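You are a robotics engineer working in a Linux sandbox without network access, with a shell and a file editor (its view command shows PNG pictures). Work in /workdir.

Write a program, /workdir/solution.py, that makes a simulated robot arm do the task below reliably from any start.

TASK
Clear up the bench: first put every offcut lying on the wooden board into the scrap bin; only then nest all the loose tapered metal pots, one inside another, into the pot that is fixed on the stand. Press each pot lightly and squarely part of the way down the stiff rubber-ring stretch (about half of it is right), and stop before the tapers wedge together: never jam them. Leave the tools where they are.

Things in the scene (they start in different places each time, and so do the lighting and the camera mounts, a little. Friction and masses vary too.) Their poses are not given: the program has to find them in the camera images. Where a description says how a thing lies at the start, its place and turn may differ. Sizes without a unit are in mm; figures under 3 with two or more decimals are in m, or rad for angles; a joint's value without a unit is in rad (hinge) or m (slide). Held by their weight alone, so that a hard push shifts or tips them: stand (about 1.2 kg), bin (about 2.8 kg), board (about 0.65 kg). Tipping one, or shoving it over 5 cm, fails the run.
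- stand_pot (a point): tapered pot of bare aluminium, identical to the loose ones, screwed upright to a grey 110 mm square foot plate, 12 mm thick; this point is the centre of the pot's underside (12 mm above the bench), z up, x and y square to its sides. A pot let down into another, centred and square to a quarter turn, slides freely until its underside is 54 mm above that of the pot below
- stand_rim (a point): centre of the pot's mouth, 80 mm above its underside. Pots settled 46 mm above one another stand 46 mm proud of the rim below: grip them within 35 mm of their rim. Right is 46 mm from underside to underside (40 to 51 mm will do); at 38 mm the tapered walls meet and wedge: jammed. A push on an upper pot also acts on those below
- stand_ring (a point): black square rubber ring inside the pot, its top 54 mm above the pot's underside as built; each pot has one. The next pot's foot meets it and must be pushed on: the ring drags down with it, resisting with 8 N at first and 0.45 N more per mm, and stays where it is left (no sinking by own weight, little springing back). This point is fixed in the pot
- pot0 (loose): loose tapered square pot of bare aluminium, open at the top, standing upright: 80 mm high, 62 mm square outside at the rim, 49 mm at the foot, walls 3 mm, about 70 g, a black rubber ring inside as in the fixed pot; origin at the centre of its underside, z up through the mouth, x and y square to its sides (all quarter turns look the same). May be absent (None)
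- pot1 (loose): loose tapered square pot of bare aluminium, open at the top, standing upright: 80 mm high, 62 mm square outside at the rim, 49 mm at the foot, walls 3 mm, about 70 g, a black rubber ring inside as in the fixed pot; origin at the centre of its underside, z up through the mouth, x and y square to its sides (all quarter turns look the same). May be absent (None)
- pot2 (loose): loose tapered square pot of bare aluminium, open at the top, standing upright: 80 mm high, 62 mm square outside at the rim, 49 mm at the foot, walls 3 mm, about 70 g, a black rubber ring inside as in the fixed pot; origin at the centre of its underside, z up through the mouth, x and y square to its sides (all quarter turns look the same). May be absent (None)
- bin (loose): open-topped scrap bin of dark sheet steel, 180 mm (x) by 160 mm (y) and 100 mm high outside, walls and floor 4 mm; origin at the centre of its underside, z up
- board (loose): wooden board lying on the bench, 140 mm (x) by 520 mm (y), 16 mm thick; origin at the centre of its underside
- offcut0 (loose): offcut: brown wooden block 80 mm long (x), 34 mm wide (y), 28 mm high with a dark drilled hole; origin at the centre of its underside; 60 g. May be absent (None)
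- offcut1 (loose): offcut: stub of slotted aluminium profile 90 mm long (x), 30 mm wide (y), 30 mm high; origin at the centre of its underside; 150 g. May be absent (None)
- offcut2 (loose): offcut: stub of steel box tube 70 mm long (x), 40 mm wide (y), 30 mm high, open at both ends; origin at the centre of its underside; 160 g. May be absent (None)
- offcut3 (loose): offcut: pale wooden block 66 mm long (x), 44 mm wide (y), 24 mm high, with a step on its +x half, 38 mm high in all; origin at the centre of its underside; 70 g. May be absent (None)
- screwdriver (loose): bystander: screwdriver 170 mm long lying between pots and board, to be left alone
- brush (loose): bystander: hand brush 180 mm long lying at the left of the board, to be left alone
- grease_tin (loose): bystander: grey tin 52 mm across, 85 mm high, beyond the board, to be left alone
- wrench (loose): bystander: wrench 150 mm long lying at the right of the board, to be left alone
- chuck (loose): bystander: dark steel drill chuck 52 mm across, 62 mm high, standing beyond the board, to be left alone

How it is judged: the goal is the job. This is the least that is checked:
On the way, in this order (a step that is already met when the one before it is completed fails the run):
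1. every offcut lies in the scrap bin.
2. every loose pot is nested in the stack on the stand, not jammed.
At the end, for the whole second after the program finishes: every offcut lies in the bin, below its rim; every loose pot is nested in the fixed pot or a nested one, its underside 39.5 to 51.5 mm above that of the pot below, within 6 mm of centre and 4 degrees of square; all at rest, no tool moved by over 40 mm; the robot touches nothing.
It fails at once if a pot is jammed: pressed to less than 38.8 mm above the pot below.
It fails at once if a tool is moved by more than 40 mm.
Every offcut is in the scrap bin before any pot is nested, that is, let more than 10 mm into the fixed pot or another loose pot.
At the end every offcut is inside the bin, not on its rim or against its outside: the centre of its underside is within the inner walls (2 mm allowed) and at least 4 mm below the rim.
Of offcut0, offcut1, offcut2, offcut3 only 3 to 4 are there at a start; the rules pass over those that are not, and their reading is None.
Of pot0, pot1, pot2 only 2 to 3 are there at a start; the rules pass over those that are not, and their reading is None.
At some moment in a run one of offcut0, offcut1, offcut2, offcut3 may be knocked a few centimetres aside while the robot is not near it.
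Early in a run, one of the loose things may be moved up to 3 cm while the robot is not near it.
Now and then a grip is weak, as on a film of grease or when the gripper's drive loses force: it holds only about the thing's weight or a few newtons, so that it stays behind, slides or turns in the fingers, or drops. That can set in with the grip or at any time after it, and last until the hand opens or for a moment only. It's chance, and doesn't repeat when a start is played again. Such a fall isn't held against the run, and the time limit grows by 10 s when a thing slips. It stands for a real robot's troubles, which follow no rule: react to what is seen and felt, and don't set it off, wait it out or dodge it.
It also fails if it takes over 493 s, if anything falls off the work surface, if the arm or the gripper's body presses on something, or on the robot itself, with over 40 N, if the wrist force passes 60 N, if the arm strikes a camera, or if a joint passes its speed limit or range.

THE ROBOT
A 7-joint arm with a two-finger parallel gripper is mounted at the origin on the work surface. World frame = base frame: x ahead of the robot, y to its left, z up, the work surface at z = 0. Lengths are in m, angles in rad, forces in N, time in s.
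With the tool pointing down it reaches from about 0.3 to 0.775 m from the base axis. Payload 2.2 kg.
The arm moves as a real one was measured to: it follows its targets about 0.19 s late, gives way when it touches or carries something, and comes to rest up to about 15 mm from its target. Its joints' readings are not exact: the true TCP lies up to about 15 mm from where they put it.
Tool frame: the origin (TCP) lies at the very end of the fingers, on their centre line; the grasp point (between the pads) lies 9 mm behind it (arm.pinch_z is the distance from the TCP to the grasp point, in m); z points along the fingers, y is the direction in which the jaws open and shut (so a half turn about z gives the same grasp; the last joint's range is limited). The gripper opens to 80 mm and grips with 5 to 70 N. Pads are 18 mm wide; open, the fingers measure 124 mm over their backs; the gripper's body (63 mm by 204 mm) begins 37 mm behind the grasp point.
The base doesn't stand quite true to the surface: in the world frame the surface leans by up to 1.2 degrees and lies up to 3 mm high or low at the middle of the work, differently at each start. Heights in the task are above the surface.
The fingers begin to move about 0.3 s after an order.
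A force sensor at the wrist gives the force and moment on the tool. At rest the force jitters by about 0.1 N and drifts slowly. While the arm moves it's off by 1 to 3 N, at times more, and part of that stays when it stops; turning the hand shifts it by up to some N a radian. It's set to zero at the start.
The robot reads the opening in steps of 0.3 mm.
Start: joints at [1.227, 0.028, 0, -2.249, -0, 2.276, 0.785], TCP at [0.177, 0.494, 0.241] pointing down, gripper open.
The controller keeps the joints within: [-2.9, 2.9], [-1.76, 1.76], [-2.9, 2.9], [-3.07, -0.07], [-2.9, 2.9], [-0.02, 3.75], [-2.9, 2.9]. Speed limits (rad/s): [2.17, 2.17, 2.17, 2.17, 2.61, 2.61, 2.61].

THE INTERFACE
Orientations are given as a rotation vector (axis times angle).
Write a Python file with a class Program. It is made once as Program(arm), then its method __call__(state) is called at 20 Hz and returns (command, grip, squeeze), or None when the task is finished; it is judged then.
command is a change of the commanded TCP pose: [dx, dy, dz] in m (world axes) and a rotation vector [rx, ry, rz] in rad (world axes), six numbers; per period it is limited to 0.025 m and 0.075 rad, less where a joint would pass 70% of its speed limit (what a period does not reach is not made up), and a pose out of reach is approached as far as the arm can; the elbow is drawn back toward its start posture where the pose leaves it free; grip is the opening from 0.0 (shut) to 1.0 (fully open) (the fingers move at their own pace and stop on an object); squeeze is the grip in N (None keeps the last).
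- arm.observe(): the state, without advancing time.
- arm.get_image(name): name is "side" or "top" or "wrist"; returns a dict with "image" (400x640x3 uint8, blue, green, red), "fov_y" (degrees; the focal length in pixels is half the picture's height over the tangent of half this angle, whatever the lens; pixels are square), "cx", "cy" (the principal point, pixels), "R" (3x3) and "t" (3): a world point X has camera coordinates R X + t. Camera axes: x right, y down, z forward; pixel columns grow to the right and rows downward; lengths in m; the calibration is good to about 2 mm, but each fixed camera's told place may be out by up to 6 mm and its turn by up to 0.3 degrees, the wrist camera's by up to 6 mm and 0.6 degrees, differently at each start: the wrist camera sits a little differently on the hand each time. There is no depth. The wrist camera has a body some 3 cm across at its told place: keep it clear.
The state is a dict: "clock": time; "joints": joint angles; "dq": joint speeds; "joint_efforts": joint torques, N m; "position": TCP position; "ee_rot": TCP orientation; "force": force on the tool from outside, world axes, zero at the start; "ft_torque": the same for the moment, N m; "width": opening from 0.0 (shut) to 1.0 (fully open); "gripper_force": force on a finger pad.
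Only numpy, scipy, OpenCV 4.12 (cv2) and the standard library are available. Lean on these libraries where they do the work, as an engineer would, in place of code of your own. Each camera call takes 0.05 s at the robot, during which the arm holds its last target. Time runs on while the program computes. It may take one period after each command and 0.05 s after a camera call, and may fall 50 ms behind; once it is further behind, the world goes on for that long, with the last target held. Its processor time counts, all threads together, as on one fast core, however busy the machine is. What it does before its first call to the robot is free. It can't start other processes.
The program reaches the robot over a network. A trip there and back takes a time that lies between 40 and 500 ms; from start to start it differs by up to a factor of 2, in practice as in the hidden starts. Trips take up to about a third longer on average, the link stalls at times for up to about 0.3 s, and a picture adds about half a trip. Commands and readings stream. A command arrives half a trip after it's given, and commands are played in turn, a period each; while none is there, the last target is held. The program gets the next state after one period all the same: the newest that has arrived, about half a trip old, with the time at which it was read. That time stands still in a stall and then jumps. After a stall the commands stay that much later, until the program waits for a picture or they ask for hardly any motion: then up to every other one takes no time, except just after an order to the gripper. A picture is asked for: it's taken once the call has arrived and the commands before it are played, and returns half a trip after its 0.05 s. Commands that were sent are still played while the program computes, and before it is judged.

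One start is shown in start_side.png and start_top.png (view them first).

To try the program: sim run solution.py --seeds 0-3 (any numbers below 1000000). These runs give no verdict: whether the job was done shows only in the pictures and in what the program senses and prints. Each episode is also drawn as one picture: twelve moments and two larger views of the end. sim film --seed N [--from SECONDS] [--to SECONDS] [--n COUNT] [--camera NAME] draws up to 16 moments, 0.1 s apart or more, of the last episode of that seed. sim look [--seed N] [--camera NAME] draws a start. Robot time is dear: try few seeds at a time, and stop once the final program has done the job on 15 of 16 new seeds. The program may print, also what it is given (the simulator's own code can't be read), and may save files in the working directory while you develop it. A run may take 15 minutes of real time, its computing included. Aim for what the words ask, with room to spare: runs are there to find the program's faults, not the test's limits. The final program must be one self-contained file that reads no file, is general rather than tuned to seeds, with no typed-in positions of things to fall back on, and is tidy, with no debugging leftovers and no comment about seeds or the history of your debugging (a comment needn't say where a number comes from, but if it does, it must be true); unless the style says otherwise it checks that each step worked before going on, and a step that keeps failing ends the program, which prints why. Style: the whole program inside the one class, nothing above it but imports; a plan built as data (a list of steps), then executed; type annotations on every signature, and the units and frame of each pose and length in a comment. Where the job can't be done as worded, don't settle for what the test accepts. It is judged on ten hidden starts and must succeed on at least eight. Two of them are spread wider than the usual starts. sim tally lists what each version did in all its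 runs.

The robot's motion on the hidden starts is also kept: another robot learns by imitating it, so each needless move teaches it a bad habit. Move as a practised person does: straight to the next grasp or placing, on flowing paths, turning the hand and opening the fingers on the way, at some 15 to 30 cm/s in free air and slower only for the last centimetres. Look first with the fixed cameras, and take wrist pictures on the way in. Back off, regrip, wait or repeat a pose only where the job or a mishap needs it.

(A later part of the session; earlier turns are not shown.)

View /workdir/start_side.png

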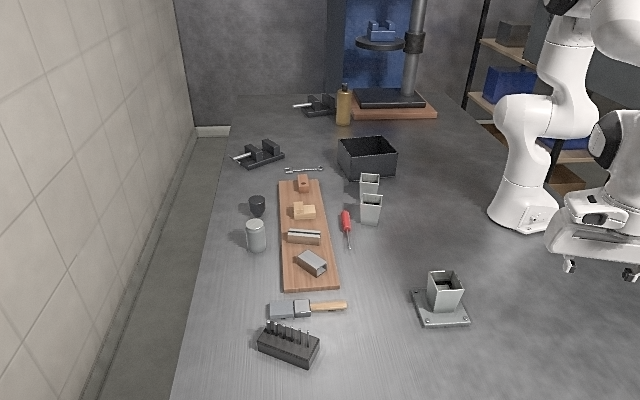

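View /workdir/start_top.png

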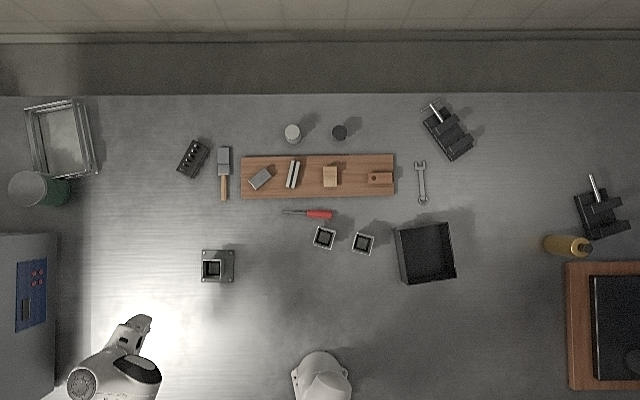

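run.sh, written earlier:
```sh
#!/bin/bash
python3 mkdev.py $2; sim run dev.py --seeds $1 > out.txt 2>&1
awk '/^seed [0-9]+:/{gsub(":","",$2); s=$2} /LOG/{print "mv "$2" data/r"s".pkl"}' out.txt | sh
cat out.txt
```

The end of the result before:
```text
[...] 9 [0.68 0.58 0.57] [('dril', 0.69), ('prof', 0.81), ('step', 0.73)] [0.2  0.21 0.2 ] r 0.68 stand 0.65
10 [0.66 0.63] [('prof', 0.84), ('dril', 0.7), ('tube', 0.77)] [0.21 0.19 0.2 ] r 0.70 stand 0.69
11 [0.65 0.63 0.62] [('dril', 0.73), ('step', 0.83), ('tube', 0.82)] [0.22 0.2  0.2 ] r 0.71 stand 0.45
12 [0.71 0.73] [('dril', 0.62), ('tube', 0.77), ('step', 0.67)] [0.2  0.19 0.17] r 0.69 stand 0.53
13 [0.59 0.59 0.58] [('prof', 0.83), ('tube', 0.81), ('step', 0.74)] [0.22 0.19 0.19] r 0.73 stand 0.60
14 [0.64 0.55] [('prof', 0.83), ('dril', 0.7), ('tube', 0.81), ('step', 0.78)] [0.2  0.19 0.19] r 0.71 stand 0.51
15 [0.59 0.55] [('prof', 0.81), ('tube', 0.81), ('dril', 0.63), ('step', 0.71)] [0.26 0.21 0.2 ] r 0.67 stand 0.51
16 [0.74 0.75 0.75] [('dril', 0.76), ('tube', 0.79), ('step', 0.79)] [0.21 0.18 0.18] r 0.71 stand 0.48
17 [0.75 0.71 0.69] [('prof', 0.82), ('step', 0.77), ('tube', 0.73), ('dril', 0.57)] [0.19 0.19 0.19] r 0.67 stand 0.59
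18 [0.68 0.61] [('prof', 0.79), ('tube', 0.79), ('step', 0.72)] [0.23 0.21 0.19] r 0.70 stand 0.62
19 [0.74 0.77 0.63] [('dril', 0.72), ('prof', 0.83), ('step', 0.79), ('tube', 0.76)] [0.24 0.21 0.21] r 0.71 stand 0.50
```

```bash
cd /workdir; sim run --help | head -3; ./run.sh 2,5,6,7 | cut -c1-130
```

```text
usage: sim run [-h] [--seeds SEEDS] [--film] program

positional arguments:
seed 2: ran (107.8 s, 2.72 s of it while the program computed)
  peaks (forces smoothed over 0.04 s; joint_speed as a share of its limit): {'wrist_N': 18.41, 'joint_speed': 0.48}
  printed:
    Found 3 loose pots and the drilled block, profile, tube.
      1.7 s  done: survey the bench
    sight drilled block 0.59 [  4.4 -10.9   6.6   0.3 -23.5  -3. ]
    binsight 0.51 [-0.006 -0.013 -0.001  0.015  0.     0.   ]
     10.8 s  done: bin the drilled block
    sight profile 0.62 [-2.8  0.1 -2.1  8.  -5.1 -3. ]
     18.8 s  done: bin the profile
    sight tube 0.61 [ -3.2  -4.4  -1.1 -12.5  -2.9  -3.3]
     24.8 s  done: bin the tube
    refresh stack 0.44 0.46 [-2.  1.  0.  0.  0.  0.]
    refresh pot 1 0.5 0.68 [-29. -28.   0. 450.   0.   0.]
    refresh pot 2 0.65 0.71 [  -1.    0.    0. -100.    0.    0.]
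    refresh pot 3 0.66 0.68 [0. 0. 0. 0. 0. 0.]
     25.3 s  done: check that the board is clear
    sight pot 3 0.54 [  3.8  10.7   2.  -10.8  13.6   4.3]
    held 0.49 [ 3.5  0.  28.   4.2 20.8 12.4] 28.0
    seat 0.42 [  6.7  -3.5   4.3 -21.7  -1.3  -0.4]
    gate 40 [-1.212  1.44   4.556]
      34.78 cmd 83.0 now 84.6 F -0.0 [-1.2  1.4] 59.1
      35.08 cmd 77.6 now 84.4 F -0.2 [-1.2  0.9] 59.1
      35.38 cmd 72.2 now 82.5 F 0.2 [-0.1  0.4] 59.1
      35.68 cmd 66.8 now 76.7 F 0.1 [ 0.2 -0. ] 59.1
      35.98 cmd 61.4 now 71.4 F 0.0 [ 0.1 -0.4] 59.1
      36.28 cmd 56.0 now 66.2 F 0.0 [ 0.3 -0.8] 59.1
      36.58 cmd 50.6 now 61.0 F 0.4 [ 0.8 -0.2] 59.1
      36.88 cmd 45.2 now 56.0 F 2.5 [1.2 0.3] 59.1
      37.18 cmd 39.8 now 55.9 F 5.7 [1.2 0.3] 59.1
      37.48 cmd 36.2 now 55.5 F 8.5 [ 1.3 -0.1] 59.1
      37.77 cmd 32.6 now 54.3 F 10.1 [ 1.5 -0.1] 59.1
      38.08 cmd 29.2 now 53.6 F 11.0 [1.6 0. ] 59.1
      38.38 cmd 26.4 now 52.7 F 11.6 [1.6 0. ] 59.1
      38.68 cmd 24.3 now 51.7 F 12.9 [1.6 0.1] 59.1
      38.98 cmd 22.7 now 51.0 F 13.7 [1.7 0.2] 59.1
      39.28 cmd 21.2 now 50.6 F 14.0 [1.6 0.2] 59.1
      39.58 cmd 19.7 now 50.1 F 14.8 [ 1.7 -0. ] 59.1
    pressed: ring 56.0 now 49.6 push 14.9
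    held 0.51 [ 1.2 -0.8 24.6  4.2 22.4 13. ] 28.0
    pot 3 stands 44.1 mm above the pot below.
     40.7 s  done: nest pot 3
    sight pot 2 0.55 [-0.2 -5.3 -4.  14.3 -2.5  1.4]
    held 0.54 [  0.2   0.3  22.8   4.9 -13.1   9.8] 23.4
    seat 0.42 [ -4.5  -1.1  10.4 -20.    0.1  -0.3]
    gate 41 [-1.399 -1.093  2.758]
      50.94 cmd 83.0 now 82.8 F -0.1 [-1.4 -1.1] 59.8
      51.24 cmd 77.6 now 82.7 F 0.1 [-1.1 -0.9] 59.8
      51.54 cmd 72.2 now 81.1 F 0.4 [-1.1 -0.4] 59.8
      51.84 cmd 66.8 now 75.9 F -0.1 [-1.5  1.1] 59.8
      52.14 cmd 61.4 now 71.2 F 1.5 [-2.1  2.3] 59.8
     52.7 s  nest pot 2: its foot caught on the way in
    held 0.52 [ 0.2  0.3 22.7  3.7 -9.4  6.1] 23.4
    seat 0.47 [  6.   -2.9 -15.8  -0.7  -0.    0. ]
    gate 34 [-1.59   1.107  8.469]
      55.76 cmd 83.0 now 88.5 F -0.0 [-1.6  1.1] 59.8
      56.06 cmd 77.6 now 88.4 F 0.6 [-1.5  0.7] 59.8
      56.36 cmd 72.2 now 88.1 F 2.7 [-1.  -0.2] 59.8
     56.7 s  nest pot 2: its foot caught on the way in
    held 0.53 [  0.2   0.3  22.8   3.7 -10.6  11.3] 23.4
    seat 0.44 [  0.8  -2.3 -11.2   5.5  -0.   -0.2]
    gate 46 [ 1.321 -1.68  14.824]
      60.33 cmd 83.0 now 94.8 F 0.4 [ 1.3 -1.7] 59.8
      60.62 cmd 77.6 now 94.7 F 0.5 [ 1.3 -1.7] 59.8
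      60.92 cmd 72.2 now 94.1 F 1.1 [ 1.4 -1.7] 59.8
      61.23 cmd 66.8 now 92.1 F 2.9 [ 1.8 -1.4] 59.8
     61.6 s  nest pot 2: its foot caught on the way in
    held 0.51 [  0.2   0.3  22.9   4.3 -11.7  14.7] 23.4
    seat 0.4 [ -5.4  -2.  -13.8   0.3  -0.1  -0.6]
     62.5 s  nest pot 2: the stack is not where it was
    held 0.52 [  0.2   0.3  22.8   4.  -11.8  13.6] 23.4
    seat 0.58 [-0.   3.4 -3.6 -5.  -3.6 -0.1]
    gate 85 [-1.489 -0.493  3.378]
      68.67 cmd 83.0 now 83.4 F 0.0 [-1.5 -0.5] 59.8
      68.97 cmd 77.6 now 83.4 F 0.0 [-1.2 -0.4] 59.8
      69.28 cmd 72.2 now 81.9 F 0.1 [-0.8 -0.8] 59.8
      69.58 cmd 66.8 now 76.1 F 0.1 [-0.1 -1.5] 59.8
      69.88 cmd 61.4 now 70.9 F 0.1 [ 0.4 -1.9] 59.8
      70.17 cmd 56.0 now 66.2 F 0.4 [ 0.9 -1.9] 59.8
      70.47 cmd 50.6 now 61.3 F 0.6 [ 1.4 -1.4] 59.8
      70.78 cmd 45.2 now 57.3 F 3.6 [ 1.9 -1. ] 59.8
      71.08 cmd 39.8 now 57.2 F 7.3 [ 2.1 -1. ] 59.8
      71.38 cmd 35.3 now 56.3 F 9.7 [ 2.1 -1. ] 59.8
      71.67 cmd 31.7 now 54.9 F 11.7 [ 2.4 -0.9] 59.8
      71.97 cmd 28.9 now 53.7 F 12.6 [ 2.5 -0.8] 59.8
      72.28 cmd 26.7 now 52.8 F 13.7 [ 2.6 -0.8] 59.8
      72.58 cmd 25.1 now 52.2 F 13.8 [ 2.7 -0.7] 59.8
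      72.88 cmd 23.6 now 51.8 F 13.9 [ 2.6 -0.7] 59.8
      73.17 cmd 22.1 now 51.6 F 14.3 [ 2.6 -0.6] 59.8
      73.47 cmd 20.6 now 51.3 F 14.6 [ 2.6 -0.6] 59.8
    pressed: ring 57.0 now 50.7 push 14.9
    held 0.59 [ 0.1  0.3 22.8 -0.8 -7.7 17.8] 23.4
    pot 2 stands 47.5 mm above the pot below.
     74.6 s  done: nest pot 2
    sight pot 1 0.26 [  21.8   22.1  -16.7 -140.6   -2.3   -1.2]
    sight pot 1 0.6 [  26.1   27.2   -4.  -454.9   -0.1   -1.6]
    held 0.52 [  3.    0.3  24.6   1.4 -12.9   1.5] 24.9
    seat 0.42 [  3.4  -7.5 -21.6 -14.2   0.   -0.3]
     91.3 s  nest pot 1: the arm does not settle over the stack
    held 0.48 [  3.1   0.3  24.6   2.7 -12.8  19.6] 24.9
    seat 0.37 [-3.2  0.3 -0.5  2.4 -0.  -0.2]
     92.3 s  nest pot 1: the stack is not where it was
    held 0.51 [ 3.2  0.1 24.6  8.8 -7.   9.1] 24.9
    seat 0.51 [ 1.5 -3.3 -7.2 -1.8 -2.8 -0.2]
    gate 52 [-1.435  0.93   3.618]
      96.84 cmd 83.0 now 83.6 F -0.1 [-1.4  0.9] 59.6
      97.14 cmd 77.6 now 83.4 F -0.2 [-1.2  0.9] 59.6
      97.44 cmd 72.2 now 81.8 F -0.0 [-0.6  0.5] 59.6
      97.74 cmd 66.8 now 76.2 F -0.0 [ 0.3 -0.4] 59.6
      98.04 cmd 61.4 now 71.2 F -0.2 [ 0.9 -1.3] 59.6
      98.34 cmd 56.0 now 66.4 F 0.2 [ 1.3 -1.8] 59.6
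      98.64 cmd 50.6 now 61.4 F 0.5 [ 1.6 -1.4] 59.6
      98.94 cmd 45.2 now 56.6 F 1.8 [ 1.8 -1. ] 59.6
      99.24 cmd 39.8 now 56.5 F 6.2 [ 2. -1.] 59.6
      99.54 cmd 36.2 now 55.8 F 8.9 [ 2.1 -1. ] 59.6
      99.84 cmd 32.7 now 54.4 F 10.4 [ 2.4 -1. ] 59.6
      100.14 cmd 29.8 now 53.2 F 11.6 [ 2.5 -1. ] 59.6
      100.44 cmd 27.8 now 52.3 F 12.2 [ 2.6 -0.9] 59.6
      100.74 cmd 26.3 now 51.5 F 12.9 [ 2.6 -1. ] 59.6
      101.04 cmd 24.8 now 51.0 F 13.2 [ 2.7 -0.9] 59.6
      101.34 cmd 23.3 now 50.5 F 13.4 [ 2.7 -1. ] 59.6
    pressed: ring 56.6 now 50.2 push 13.7
    held 0.56 [ 2.9  0.1 24.3  0.5 15.8 12.4] 24.9
    pot 1 stands 47.2 mm above the pot below.
    102.4 s  done: nest pot 1
    103.2 s  done: withdraw
    END 103.2
    INSPECT spacing top->down [49.418 41.003 52.024] ratings [0.512 0.501 0.341 0.27 ] top [  0.803  -2.249   0.92   -5.808  23.91
    LOG data/run_1799221852313554176.pkl
seed 5: ran (100.52 s, 2.26 s of it while the program computed)
  peaks (forces smoothed over 0.04 s; joint_speed as a share of its limit): {'wrist_N': 13.32, 'joint_speed': 0.56}
  printed:
    Found 3 loose pots and the profile, tube, drilled block.
      1.6 s  done: survey the bench
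    sight drilled block 0.53 [ 7.4 -7.4  6.2 15.9 -4.4 -1.2]
    binsight 0.48 [ 0.011 -0.007  0.008  0.075  0.     0.   ]
      9.6 s  done: bin the drilled block
    sight tube 0.71 [ -0.8  -2.7   1.5   0.2 -22.1   9.4]
     16.2 s  done: bin the tube
    sight profile 0.76 [-0.8 -0.3 -3.   0.5  0.6 -9.9]
     24.0 s  done: bin the profile
    refresh stack 0.77 0.77 [0. 0. 0. 0. 0. 0.]
    refresh pot 1 0.72 0.74 [0. 0. 0. 0. 0. 0.]
    refresh pot 2 0.79 0.8 [ 1.  0.  0. 50.  0.  0.]
    refresh pot 3 0.66 0.67 [-2.  0.  0.  0.  0.  0.]
     24.5 s  done: check that the board is clear
    sight pot 1 0.66 [ -2.8   4.   -2.5  20.   -7.3 -21.1]
    held 0.55 [-0.8  0.  23.   1.  13.6 -1.6] 23.4
    seat 0.64 [ -4.   -8.5  -3.5 -35.3  -1.2  -1. ]
    gate 57 [-1.198 -0.397  3.945]
      35.78 cmd 83.0 now 83.9 F -0.1 [-1.2 -0.4] 59.8
      36.09 cmd 77.6 now 83.9 F -0.1 [-1.  -0.1] 59.8
      36.39 cmd 72.2 now 82.3 F 0.3 [-0.6  0.4] 59.8
      36.68 cmd 66.8 now 76.7 F 0.0 [0.2 0.4] 59.8
      36.98 cmd 61.4 now 71.3 F -0.0 [0.6 0.4] 59.8
      37.29 cmd 56.0 now 66.0 F 0.2 [0.8 0.6] 59.8
      37.59 cmd 50.6 now 60.7 F 0.1 [1.1 0.8] 59.8
      37.89 cmd 45.2 now 55.3 F 0.0 [0.6 1.1] 59.8
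      38.19 cmd 39.8 now 53.8 F 5.2 [0.5 1.1] 59.8
      38.48 cmd 35.3 now 53.5 F 8.8 [0.5 1.1] 59.8
      38.78 cmd 31.7 now 52.3 F 9.5 [0.4 1.1] 59.8
      39.09 cmd 28.2 now 51.5 F 10.4 [0.3 1.1] 59.8
      39.39 cmd 25.3 now 50.4 F 11.4 [0.1 1. ] 59.8
      39.68 cmd 23.5 now 48.8 F 12.4 [-0.1  0.9] 59.8
      39.99 cmd 22.0 now 47.5 F 13.3 [-0.3  0.8] 59.8
    pressed: ring 53.8 now 47.5 push 13.3
    held 0.52 [-0.9 -0.  23.  -3.9 21.5  0.3] 23.4
    pot 1 stands 46.9 mm above the pot below.
     40.9 s  done: nest pot 1
    sight pot 3 0.64 [   1.3    0.5    1.8 -127.8   -1.   -14.9]
    held 0.55 [ -1.6   0.   22.6   2.1  15.  -12.9] 23.4
    seat 0.48 [-2.  -0.7 -9.9  0.8  0.3  0.1]
    gate 72 [-1.375  0.394  8.065]
      51.95 cmd 83.0 now 88.1 F 0.1 [-1.4  0.4] 59.8
      52.24 cmd 77.6 now 88.0 F 0.9 [-0.9  0.5] 59.8
      52.55 cmd 72.2 now 87.5 F 2.8 [-0.2  0.6] 59.8
     52.9 s  nest pot 3: its foot caught on the way in
    held 0.57 [-1.3  0.1 23.   3.   7.6 49. ] 23.4
    seat 0.4 [ -6.2   2.9 -10.7  -0.8   0.5  -0.1]
    gate 21 [1.535 1.686 8.06 ]
      55.27 cmd 83.0 now 88.1 F -0.1 [1.5 1.7] 59.8
      55.58 cmd 77.6 now 87.1 F 0.3 [1.2 1.8] 59.8
      55.88 cmd 72.2 now 84.8 F 0.3 [1.2 2.1] 59.8
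      56.18 cmd 66.8 now 82.7 F 0.6 [0.9 2.4] 59.8
      56.48 cmd 61.4 now 80.4 F 0.9 [0.2 2.1] 59.8
      56.78 cmd 56.0 now 74.8 F 1.2 [-0.7  1.3] 59.8
     57.3 s  nest pot 3: its foot caught on the way in
    held 0.54 [-1.3  0.1 23.1  3.3  7.3 39. ] 23.4
    seat 0.42 [ 2.9  8.4 -1.7  4.7  0.   0. ]
    gate 48 [ 0.372 -1.534  4.019]
      61.23 cmd 83.0 now 84.0 F 0.0 [ 0.4 -1.5] 59.8
      61.53 cmd 77.6 now 83.9 F -0.1 [ 0.4 -1.3] 59.8
      61.83 cmd 72.2 now 82.7 F 0.3 [ 0.4 -0.8] 59.8
      62.13 cmd 66.8 now 77.1 F 0.1 [-0.5 -0.1] 59.8
      62.42 cmd 61.4 now 75.8 F 2.7 [0.  0.5] 59.8
     62.8 s  nest pot 3: its foot caught on the way in
    held 0.55 [-1.4  0.1 23.   2.2 10.1 31.6] 23.4
    seat 0.4 [ 0.9 -1.4 27.9 -2.  -0.1  0.1]
     63.8 s  nest pot 3: the stack is not where it was
    held 0.55 [-1.3  0.1 23.   2.  11.5 42.1] 23.4
    seat 0.63 [-7.8  9.5 -3.6 -8.1 -2.4 -1. ]
    gate 54 [-1.625 -0.386  3.571]
      68.38 cmd 83.0 now 83.6 F -0.0 [-1.6 -0.4] 59.8
      68.67 cmd 77.6 now 83.4 F 0.1 [-1.5 -0.4] 59.8
      68.97 cmd 72.2 now 81.8 F 0.3 [-0.9 -0.2] 59.8
      69.27 cmd 66.8 now 76.2 F -0.1 [-0.2  0.2] 59.8
      69.57 cmd 61.4 now 70.9 F -0.2 [0.3 0.5] 59.8
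      69.88 cmd 56.0 now 65.7 F 0.1 [0.8 0.8] 59.8
      70.17 cmd 50.6 now 60.6 F 0.3 [0.9 0.9] 59.8
      70.47 cmd 45.2 now 55.4 F 0.6 [0.8 0.9] 59.8
      70.78 cmd 39.8 now 54.8 F 5.7 [1.2 0.9] 59.8
      71.08 cmd 35.6 now 54.5 F 8.9 [1.8 1.2] 59.8
      71.37 cmd 32.0 now 53.0 F 9.4 [1.6 1.2] 59.8
      71.67 cmd 28.8 now 52.1 F 10.1 [1.4 1.1] 59.8
      71.97 cmd 26.4 now 50.8 F 11.0 [1.3 1.1] 59.8
      72.28 cmd 24.8 now 49.2 F 11.8 [1.2 1.1] 59.8
    pressed: ring 54.8 now 48.4 push 12.3
    held 0.55 [-1.1  0.1 23.1  4.4  4.8 43.8] 23.4
    pot 3 stands 46.8 mm above the pot below.
     73.3 s  done: nest pot 3
    sight pot 2 0.67 [ -0.1   0.6   2.8 -26.6   3.4 -14.9]
    held 0.52 [ -2.4   0.2  15.3  -1.3  23.4 -14.2] 20.3
    seat 0.44 [-0.   2.1 -9.7 -8.7  0.3 -0.1]
    gate 16 [-0.545 -1.071 10.982]
      82.51 cmd 83.0 now 91.0 F -0.0 [-0.5 -1.1] 60.3
      82.82 cmd 77.6 now 86.2 F 0.2 [-1.7 -1.6] 60.3
      83.12 cmd 72.2 now 81.9 F 0.3 [-2.9 -2.1] 60.3
      83.42 cmd 66.8 now 77.4 F 0.1 [-3.4 -2.2] 60.3
      83.72 cmd 61.4 now 72.5 F -0.0 [-1.5 -0.9] 60.3
      84.01 cmd 56.0 now 67.7 F 0.3 [0.2 0.5] 60.3
      84.31 cmd 50.6 now 63.5 F 2.0 [1. 1.] 60.3
     84.7 s  nest pot 2: its foot caught on the way in
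    held 0.53 [ -2.3   0.2  15.4   0.1  15.4 -12.6] 20.3
    seat 0.38 [-3.1 -3.7 15.1  0.4 -0.   0.3]
     85.7 s  nest pot 2: the stack is not where it was
    held 0.51 [ -2.4   0.2  15.2  -2.1  23.4 -13.1] 20.3
    seat 0.66 [ -2.5  -2.4  -3.2 -10.   -6.2  -2. ]
    gate 50 [-1.354 -0.54   3.161]
      90.13 cmd 83.0 now 83.2 F -0.0 [-1.4 -0.5] 60.3
      90.44 cmd 77.6 now 83.0 F 0.0 [-1.1 -0.5] 60.3
      90.74 cmd 72.2 now 81.4 F 0.1 [-1.1 -0.3] 60.3
      91.03 cmd 66.8 now 76.2 F -0.1 [-0.   0.2] 60.3
      91.34 cmd 61.4 now 71.0 F -0.3 [1.2 0.8] 60.3
      91.63 cmd 56.0 now 66.5 F 0.1 [1.7 1.7] 60.3
      91.93 cmd 50.6 now 61.3 F 0.0 [1.8 2. ] 60.3
      92.23 cmd 45.2 now 55.8 F -0.0 [1.1 1.5] 60.3
      92.53 cmd 39.8 now 53.8 F 3.5 [1.5 1.1] 60.3
      92.84 cmd 35.3 now 53.7 F 7.2 [2.1 1.2] 60.3
      93.13 cmd 31.7 now 52.5 F 8.8 [2.  1.2] 60.3
      93.43 cmd 28.3 now 51.1 F 9.8 [1.6 1.1] 60.3
      93.74 cmd 25.9 now 49.7 F 10.4 [1.2 1.1] 60.3
      94.03 cmd 24.3 now 48.6 F 10.8 [0.9 1. ] 60.3
      94.34 cmd 22.8 now 47.4 F 11.1 [0.7 1. ] 60.3
    pressed: ring 53.8 now 47.4 push 11.1
    held 0.55 [ -2.2   0.2  15.3  -1.7  22.5 -14.4] 20.3
    pot 2 stands 47.0 mm above the pot below.
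     95.2 s  done: nest pot 2
     96.0 s  done: withdraw
    END 96.0
    INSPECT spacing top->down [59.744 50.8   50.401] ratings [0.582 0.319 0.256 0.327] top [-1.959 -0.547 -1.587 -8.748 -2.059  9.
    LOG data/run_1799221814649892829.pkl
seed 6: ran (126.91 s, 2.98 s of it while the program computed)
  peaks (forces smoothed over 0.04 s; joint_speed as a share of its limit): {'wrist_N': 15.64, 'joint_speed': 0.41}
  printed:
    Found 3 loose pots and the profile, stepped block, drilled block, tube.
      2.5 s  done: survey the bench
    sight profile 0.77 [  7.3  -8.3   6.2 -10.5 -47.1 -10.2]
    binsight 0.51 [ 0.015 -0.005  0.012  0.     0.     0.   ]
     11.6 s  done: bin the profile
    sight stepped block 0.74 [ -1.3   3.1   1.7  11.4  -7.7 -18.7]
     20.4 s  done: bin the stepped block
    sight tube 0.75 [-1.2 -0.6  1.6 20.4 -5.1 -7.1]
     29.3 s  done: bin the tube
    sight drilled block 0.25 [  23.5   19.7  -10.9 -139.8   -5.4    0.1]
    sight drilled block 0.59 [ 12.   54.8  -4.5 160.5  -7.5  12.2]
     39.3 s  done: bin the drilled block
    refresh stack 0.67 0.67 [0. 0. 0. 0. 0. 0.]
    refresh pot 1 0.59 0.62 [0. 0. 0. 0. 0. 0.]
    refresh pot 2 0.64 0.61 [   0.    1.    0. -100.    0.    0.]
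    refresh pot 3 0.62 0.61 [-1.  0.  0.  0.  0.  0.]
     40.1 s  done: check that the board is clear
    sight pot 1 0.63 [-2.2  1.8 -1.1  4.7  0.3  5. ]
    held 0.49 [ 2.   0.2 23.3 12.8 -9.8  4.4] 23.4
    seat 0.58 [ -6.2  -2.9  -0.2 -10.7   0.8   0.8]
    gate 21 [-1.606  0.476 13.342]
      49.36 cmd 83.0 now 93.3 F -0.1 [-1.6  0.5] 59.8
      49.66 cmd 77.6 now 89.1 F 0.1 [-2.1  2.3] 59.8
      49.95 cmd 72.2 now 84.7 F -0.1 [-2.8  4. ] 59.8
      50.26 cmd 66.8 now 81.1 F -0.0 [-2.7  4.9] 59.8
      50.56 cmd 61.4 now 78.9 F 2.5 [-1.5  4.9] 59.8
     50.9 s  nest pot 1: its foot caught on the way in
    held 0.48 [  2.1   0.2  23.4  13.4 -12.1   6. ] 23.4
    seat 0.35 [-0.7  0.5 -1.5 -9.9  0.  -0. ]
     52.3 s  nest pot 1: the stack is not where it was
    held 0.51 [ 2.   0.2 23.3 13.3 -9.2  3.7] 23.4
    seat 0.67 [ -7.1  -3.4  -1.2 -12.7   0.3   1.2]
    gate 49 [-1.674  0.431  5.143]
      56.83 cmd 83.0 now 85.1 F -0.1 [-1.7  0.4] 59.8
      57.12 cmd 77.6 now 84.4 F -0.2 [-2.   0.2] 59.8
      57.42 cmd 72.2 now 83.7 F -0.4 [-1.7  0.4] 59.8
      57.72 cmd 66.8 now 80.6 F -0.2 [-1.2  0.4] 59.8
      58.02 cmd 61.4 now 74.6 F -0.3 [-0.7  0.3] 59.8
      58.33 cmd 56.0 now 69.3 F -0.3 [-0.5 -0.1] 59.8
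      58.62 cmd 50.6 now 64.0 F -0.1 [-0.1 -0.2] 59.8
      58.92 cmd 45.2 now 58.8 F -0.3 [ 0.4 -0. ] 59.8
      59.23 cmd 39.8 now 56.1 F 2.1 [1.2 0.3] 59.8
      59.52 cmd 35.3 now 55.9 F 4.7 [1.5 0.3] 59.8
      59.83 cmd 31.7 now 55.8 F 7.5 [1.7 0.3] 59.8
      60.12 cmd 28.1 now 54.8 F 9.9 [1.9 0.3] 59.8
      60.42 cmd 24.5 now 54.0 F 11.1 [2.  0.4] 59.8
      60.73 cmd 21.7 now 52.1 F 11.9 [2.1 0.6] 59.8
      61.02 cmd 20.0 now 50.4 F 13.2 [2.2 0.8] 59.8
    pressed: ring 55.9 now 49.4 push 13.8
    held 0.51 [  2.5   0.3  23.3  17.8 -16.6   5.5] 23.4
    pot 1 stands 46.3 mm above the pot below.
     62.4 s  done: nest pot 1
    sight pot 3 0.6 [ 2.9 -0.3  0.3 37.1 -0.6 -1.6]
    held 0.45 [ 4.5 -0.  22.7 10.7 -6.8  0.8] 21.8
    seat 0.48 [ -2.6   5.9  -5.3 -11.5   0.    0.1]
    gate 29 [1.126 0.305 8.875]
      72.47 cmd 83.0 now 88.9 F -0.1 [1.1 0.3] 60.1
      72.78 cmd 77.6 now 85.1 F 0.1 [-0.6  2.8] 60.1
      73.08 cmd 72.2 now 84.6 F 0.1 [-0.5  3.5] 60.1
      73.38 cmd 66.8 now 84.0 F 3.0 [0.9 3.1] 60.1
     73.7 s  nest pot 3: its foot caught on the way in
    held 0.47 [ 4.5  0.  22.7 10.9 -7.9  1. ] 21.8
    seat 0.44 [-2.4 -2.8 -8.7  5.9 -0.2  0.3]
    gate 20 [-1.137  0.421 14.442]
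      76.26 cmd 83.0 now 94.4 F 0.4 [-1.1  0.4] 60.1
      76.55 cmd 77.6 now 94.2 F 2.6 [-1.2  0.4] 60.1
     77.0 s  nest pot 3: its foot caught on the way in
    held 0.47 [ 4.5  0.  22.7 10.7 -8.1  1.8] 21.8
    seat 0.39 [-1.  -2.  -3.7 -9.8  0.2  0.3]
     78.2 s  nest pot 3: the stack is not where it was
    held 0.44 [ 4.5 -0.  22.7 10.2 -5.7  2.5] 21.8
    seat 0.54 [ -6.3  -0.6  -2.9 -10.6   0.7   0.6]
    gate 62 [-1.337  0.768  3.587]
      83.53 cmd 83.0 now 83.6 F -0.1 [-1.3  0.8] 60.1
      83.83 cmd 77.6 now 83.4 F -0.1 [-1.1  0.8] 60.1
      84.13 cmd 72.2 now 83.5 F -0.1 [-1.   0.7] 60.1
      84.43 cmd 66.8 now 80.5 F -0.0 [-0.7  0.5] 60.1
      84.73 cmd 61.4 now 74.6 F 0.0 [0.  0.2] 60.1
      85.03 cmd 56.0 now 69.5 F -0.1 [ 0.7 -0.3] 60.1
      85.33 cmd 50.6 now 64.4 F -0.2 [ 1.4 -0.8] 60.1
      85.62 cmd 45.2 now 59.5 F -0.0 [ 2.1 -0.8] 60.1
      85.93 cmd 39.8 now 57.0 F 3.1 [ 2.9 -1.4] 60.1
      86.23 cmd 35.3 now 56.8 F 6.0 [ 3.3 -1.4] 59.8
      86.53 cmd 31.7 now 56.0 F 8.4 [ 3.5 -1.3] 59.8
      86.83 cmd 28.3 now 54.1 F 9.4 [ 3.3 -1.2] 59.8
      87.13 cmd 26.0 now 52.6 F 9.7 [ 3.2 -1.1] 59.8
      87.43 cmd 24.5 now 51.3 F 10.8 [ 3.2 -1. ] 59.8
    pressed: ring 56.9 now 50.4 push 11.6
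    held 0.48 [  4.9   0.2  22.7  14.8 -25.8   4.7] 23.4
    pot 3 stands 46.8 mm above the pot below.
     88.8 s  done: nest pot 3
    sight pot 2 0.64 [  3.9   0.8  -0.1 -43.9   2.4  -5.1]
    held 0.45 [-2.   0.1 23.  -2.7  4.4 -5.3] 23.4
    seat 0.52 [ -4.1  -0.5 -10.3  -7.    0.2   0.4]
    gate 66 [-0.427  1.514  9.557]
      101.76 cmd 83.0 now 89.6 F -0.0 [-0.4  1.5] 59.8
      102.06 cmd 77.6 now 89.4 F 0.8 [-0.2  0.8] 59.8
      102.36 cmd 72.2 now 89.1 F 2.0 [ 0.2 -0. ] 59.8
      102.66 cmd 66.8 now 88.9 F 2.8 [ 0.7 -0.3] 59.8
    103.0 s  nest pot 2: its foot caught on the way in
    held 0.45 [-2.   0.1 23.1 -1.2  3.7 -3.6] 23.4
    seat 0.46 [-0.5  4.8 -9.1  1.9 -0.4  0.8]
    gate 26 [ 0.709 -0.212  7.579]
      106.11 cmd 83.0 now 87.6 F -0.0 [ 0.7 -0.2] 59.8
      106.42 cmd 77.6 now 85.6 F 0.3 [-1.   0.5] 59.8
      106.72 cmd 72.2 now 85.1 F 0.2 [-0.9  1.1] 59.8
      107.02 cmd 66.8 now 82.7 F 0.2 [-0.8  1.2] 59.8
      107.32 cmd 61.4 now 78.3 F 0.6 [-1.   1.5] 59.8
      107.61 cmd 56.0 now 73.1 F 0.5 [-0.8  1. ] 59.8
      107.92 cmd 50.6 now 68.9 F 1.9 [ 0.1 -0.3] 59.8
    108.4 s  nest pot 2: its foot caught on the way in
    held 0.46 [-2.   0.1 23.1 -1.8  4.5 -4.6] 23.4
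    seat 0.39 [ -4.    4.8 -15.5 -15.4   0.1   0.1]
    109.8 s  nest pot 2: the stack is not where it was
    held 0.45 [-2.   0.1 23.1 -3.3  5.  -2.6] 23.4
    seat 0.62 [ -6.5  -1.5  -8.9 -11.5   0.7  -0.3]
    gate 60 [-1.309  0.77   3.478]
      114.97 cmd 83.0 now 83.5 F -0.1 [-1.3  0.8] 59.8
      115.27 cmd 77.6 now 83.3 F -0.0 [-1.1  0.8] 59.8
      115.58 cmd 72.2 now 83.3 F -0.0 [-0.9  0.7] 59.8
      115.87 cmd 66.8 now 80.3 F 0.2 [-0.1  0. ] 59.8
      116.17 cmd 61.4 now 74.5 F -0.2 [ 1.  -0.6] 59.8
      116.47 cmd 56.0 now 69.7 F -0.2 [ 1.9 -1.1] 59.8
      116.78 cmd 50.6 now 64.9 F -0.1 [ 2.8 -1.3] 59.8
      117.08 cmd 45.2 now 59.7 F 0.1 [ 3.1 -1.1] 59.8
      117.38 cmd 39.8 now 57.2 F 2.8 [ 3.4 -0.9] 59.8
      117.67 cmd 35.3 now 56.8 F 6.3 [ 4.1 -0.9] 59.8
      117.97 cmd 31.7 now 55.6 F 8.5 [ 4.3 -0.8] 59.8
      118.28 cmd 28.6 now 53.8 F 10.1 [ 4.4 -0.7] 59.8
      118.58 cmd 26.4 now 52.8 F 11.8 [ 4.4 -0.7] 59.8
      118.88 cmd 24.8 now 52.1 F 13.1 [ 4.3 -0.6] 59.8
      119.17 cmd 23.3 now 51.2 F 13.2 [ 4.1 -0.5] 59.8
    pressed: ring 57.0 now 50.7 push 13.3
    held 0.45 [-1.6  0.2 23.  -0.5  1.  -1.9] 23.4
    pot 2 stands 46.7 mm above the pot below.
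    120.5 s  done: nest pot 2
    121.3 s  done: withdraw
    END 121.3
    INSPECT spacing top->down [53.678 48.314 52.017] ratings [0.461 0.307 0.27  0.335] top [ -5.077  -0.604  -7.358   1.582 -20.62
    LOG data/run_1799221894120703906.pkl
seed 7: ran (76.08 s, 1.5 s of it while the program computed)
  peaks (forces smoothed over 0.04 s; joint_speed as a share of its limit): {'wrist_N': 14.11, 'joint_speed': 0.44}
  printed:
    Found 2 loose pots and the profile, stepped block, tube, drilled block.
      1.7 s  done: survey the bench
    sight drilled block 0.52 [  8.2  -3.7  10.9 -26.2  20.5  -7.4]
    binsight 0.46 [-0.002 -0.008 -0.001  0.     0.     0.   ]
     10.3 s  done: bin the drilled block
    sight profile 0.73 [ -1.8  -3.9  -6.2  15.8 -19.9   0.8]
     18.5 s  done: bin the profile
    sight stepped block 0.58 [ -0.1  -1.4   1.8   0.1 -12.5  -6.4]
     26.1 s  done: bin the stepped block
    sight tube 0.67 [ -1.   -0.4  -0.4  48.5 -18.1 -20.8]
     32.7 s  done: bin the tube
    refresh stack 0.48 0.5 [  0.   1.   0. -50.   0.   0.]
    refresh pot 1 0.73 0.68 [  0.  -2.   0. 150.   0.   0.]
    refresh pot 2 0.7 0.7 [0. 1. 0. 0. 0. 0.]
     33.1 s  done: check that the board is clear
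    sight pot 2 0.58 [ 2.6  5.8  0.7 14.5  0.9 -4.9]
    held 0.52 [  4.4   0.1  22.4  -1.5 -37.3   8.2] 21.8
    seat 0.6 [  6.2  -2.1   6.7 -12.4  -2.2  -0.7]
    gate 35 [-1.611  0.549  3.575]
      42.10 cmd 83.0 now 83.6 F -0.0 [-1.6  0.5] 60.1
      42.40 cmd 77.6 now 83.5 F -0.0 [-1.8  0.2] 60.1
      42.70 cmd 72.2 now 82.0 F 0.0 [-2.1  0.7] 60.1
      43.00 cmd 66.8 now 77.2 F 0.2 [-2.5  1.8] 60.1
      43.30 cmd 61.4 now 72.0 F 0.2 [-1.8  1.5] 60.1
      43.60 cmd 56.0 now 66.5 F 0.1 [-1.2  0.6] 60.1
      43.90 cmd 50.6 now 63.6 F 0.1 [-0.9  0.4] 60.1
      44.20 cmd 45.2 now 60.1 F 0.3 [-0.5  0.1] 60.1
      44.50 cmd 39.8 now 55.6 F 3.4 [0.2 0.4] 60.1
      44.80 cmd 35.9 now 55.5 F 4.5 [0.2 0.4] 60.1
      45.10 cmd 32.3 now 55.3 F 7.4 [0.3 0.4] 60.1
      45.40 cmd 28.7 now 54.7 F 8.9 [0.5 0.4] 60.1
      45.70 cmd 25.1 now 53.4 F 10.3 [0.5 0.5] 60.1
      46.00 cmd 22.2 now 52.4 F 11.7 [0.6 0.6] 60.1
      46.30 cmd 20.3 now 50.3 F 12.1 [0.7 0.8] 60.1
    pressed: ring 55.6 now 49.2 push 12.5
    held 0.61 [  4.4   0.1  22.6   1.4 -45.3  17.9] 21.8
    pot 2 stands 46.3 mm above the pot below.
     47.6 s  done: nest pot 2
    sight pot 1 0.63 [ -3.5  -2.6  -3.4 -93.9  -0.4 -24.3]
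    held 0.59 [ 5.7 -0.1 30.2  1.9  6.9 26.7] 31.1
    seat 0.5 [  0.7  -6.2 -10.4 -15.   -0.4  -0.8]
     61.7 s  nest pot 1: the arm does not settle over the stack
    held 0.59 [ 5.7 -0.1 30.3  2.1  5.7 27.2] 31.1
    seat 0.49 [-1.5  3.6  8.4 -1.4 -2.1 -0.3]
    gate 43 [-1.476  0.646  4.699]
      65.28 cmd 83.0 now 84.7 F 0.0 [-1.5  0.6] 58.6
      65.58 cmd 77.6 now 84.2 F -0.1 [-0.8  0.3] 58.6
      65.88 cmd 72.2 now 82.5 F -0.1 [-0.2 -0. ] 58.6
      66.17 cmd 66.8 now 76.6 F -0.2 [ 0.3 -0.4] 58.6
      66.47 cmd 61.4 now 71.1 F -0.1 [ 0.3 -0.6] 58.6
      66.78 cmd 56.0 now 65.8 F -0.1 [ 0.  -0.5] 58.6
      67.08 cmd 50.6 now 60.5 F 0.1 [-0.1 -0.4] 58.6
      67.38 cmd 45.2 now 55.6 F 0.3 [ 0.3 -0.5] 58.6
      67.67 cmd 39.8 now 54.7 F 3.4 [ 0.8 -0.9] 58.6
      67.97 cmd 35.6 now 54.5 F 6.8 [ 1.1 -0.9] 58.6
      68.28 cmd 32.0 now 53.8 F 8.7 [ 1.2 -0.9] 58.6
      68.58 cmd 28.4 now 52.5 F 9.5 [ 1.1 -0.8] 58.6
      68.88 cmd 25.5 now 51.4 F 10.2 [ 1.  -0.8] 58.6
      69.17 cmd 23.5 now 49.9 F 10.9 [ 1.2 -0.7] 58.6
      69.47 cmd 22.0 now 49.0 F 11.8 [ 1.2 -0.7] 58.6
      69.78 cmd 20.5 now 48.4 F 12.3 [ 1.2 -0.7] 58.6
    pressed: ring 54.6 now 48.3 push 12.3
    held 0.55 [ 5.3 -0.  30.4  3.8  2.1 29. ] 31.1
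    pot 1 stands 47.5 mm above the pot below.
     70.7 s  done: nest pot 1
     71.5 s  done: withdraw
    END 71.5
    INSPECT spacing top->down [48.396 60.647] ratings [0.502 0.527 0.482] top [ -0.128  -7.376  -6.271 -13.148 -18.956 -14.425]
    LOG data/run_1799221764215056139.pkl
seed 2 drawn, picture: /workdir/pics/film_50_2.png
seed 5 drawn, picture: /workdir/pics/film_50_5.png
seed 6 drawn, picture: /workdir/pics/film_50_6.png
seed 7 drawn, picture: /workdir/pics/film_50_7.png
4 run
```

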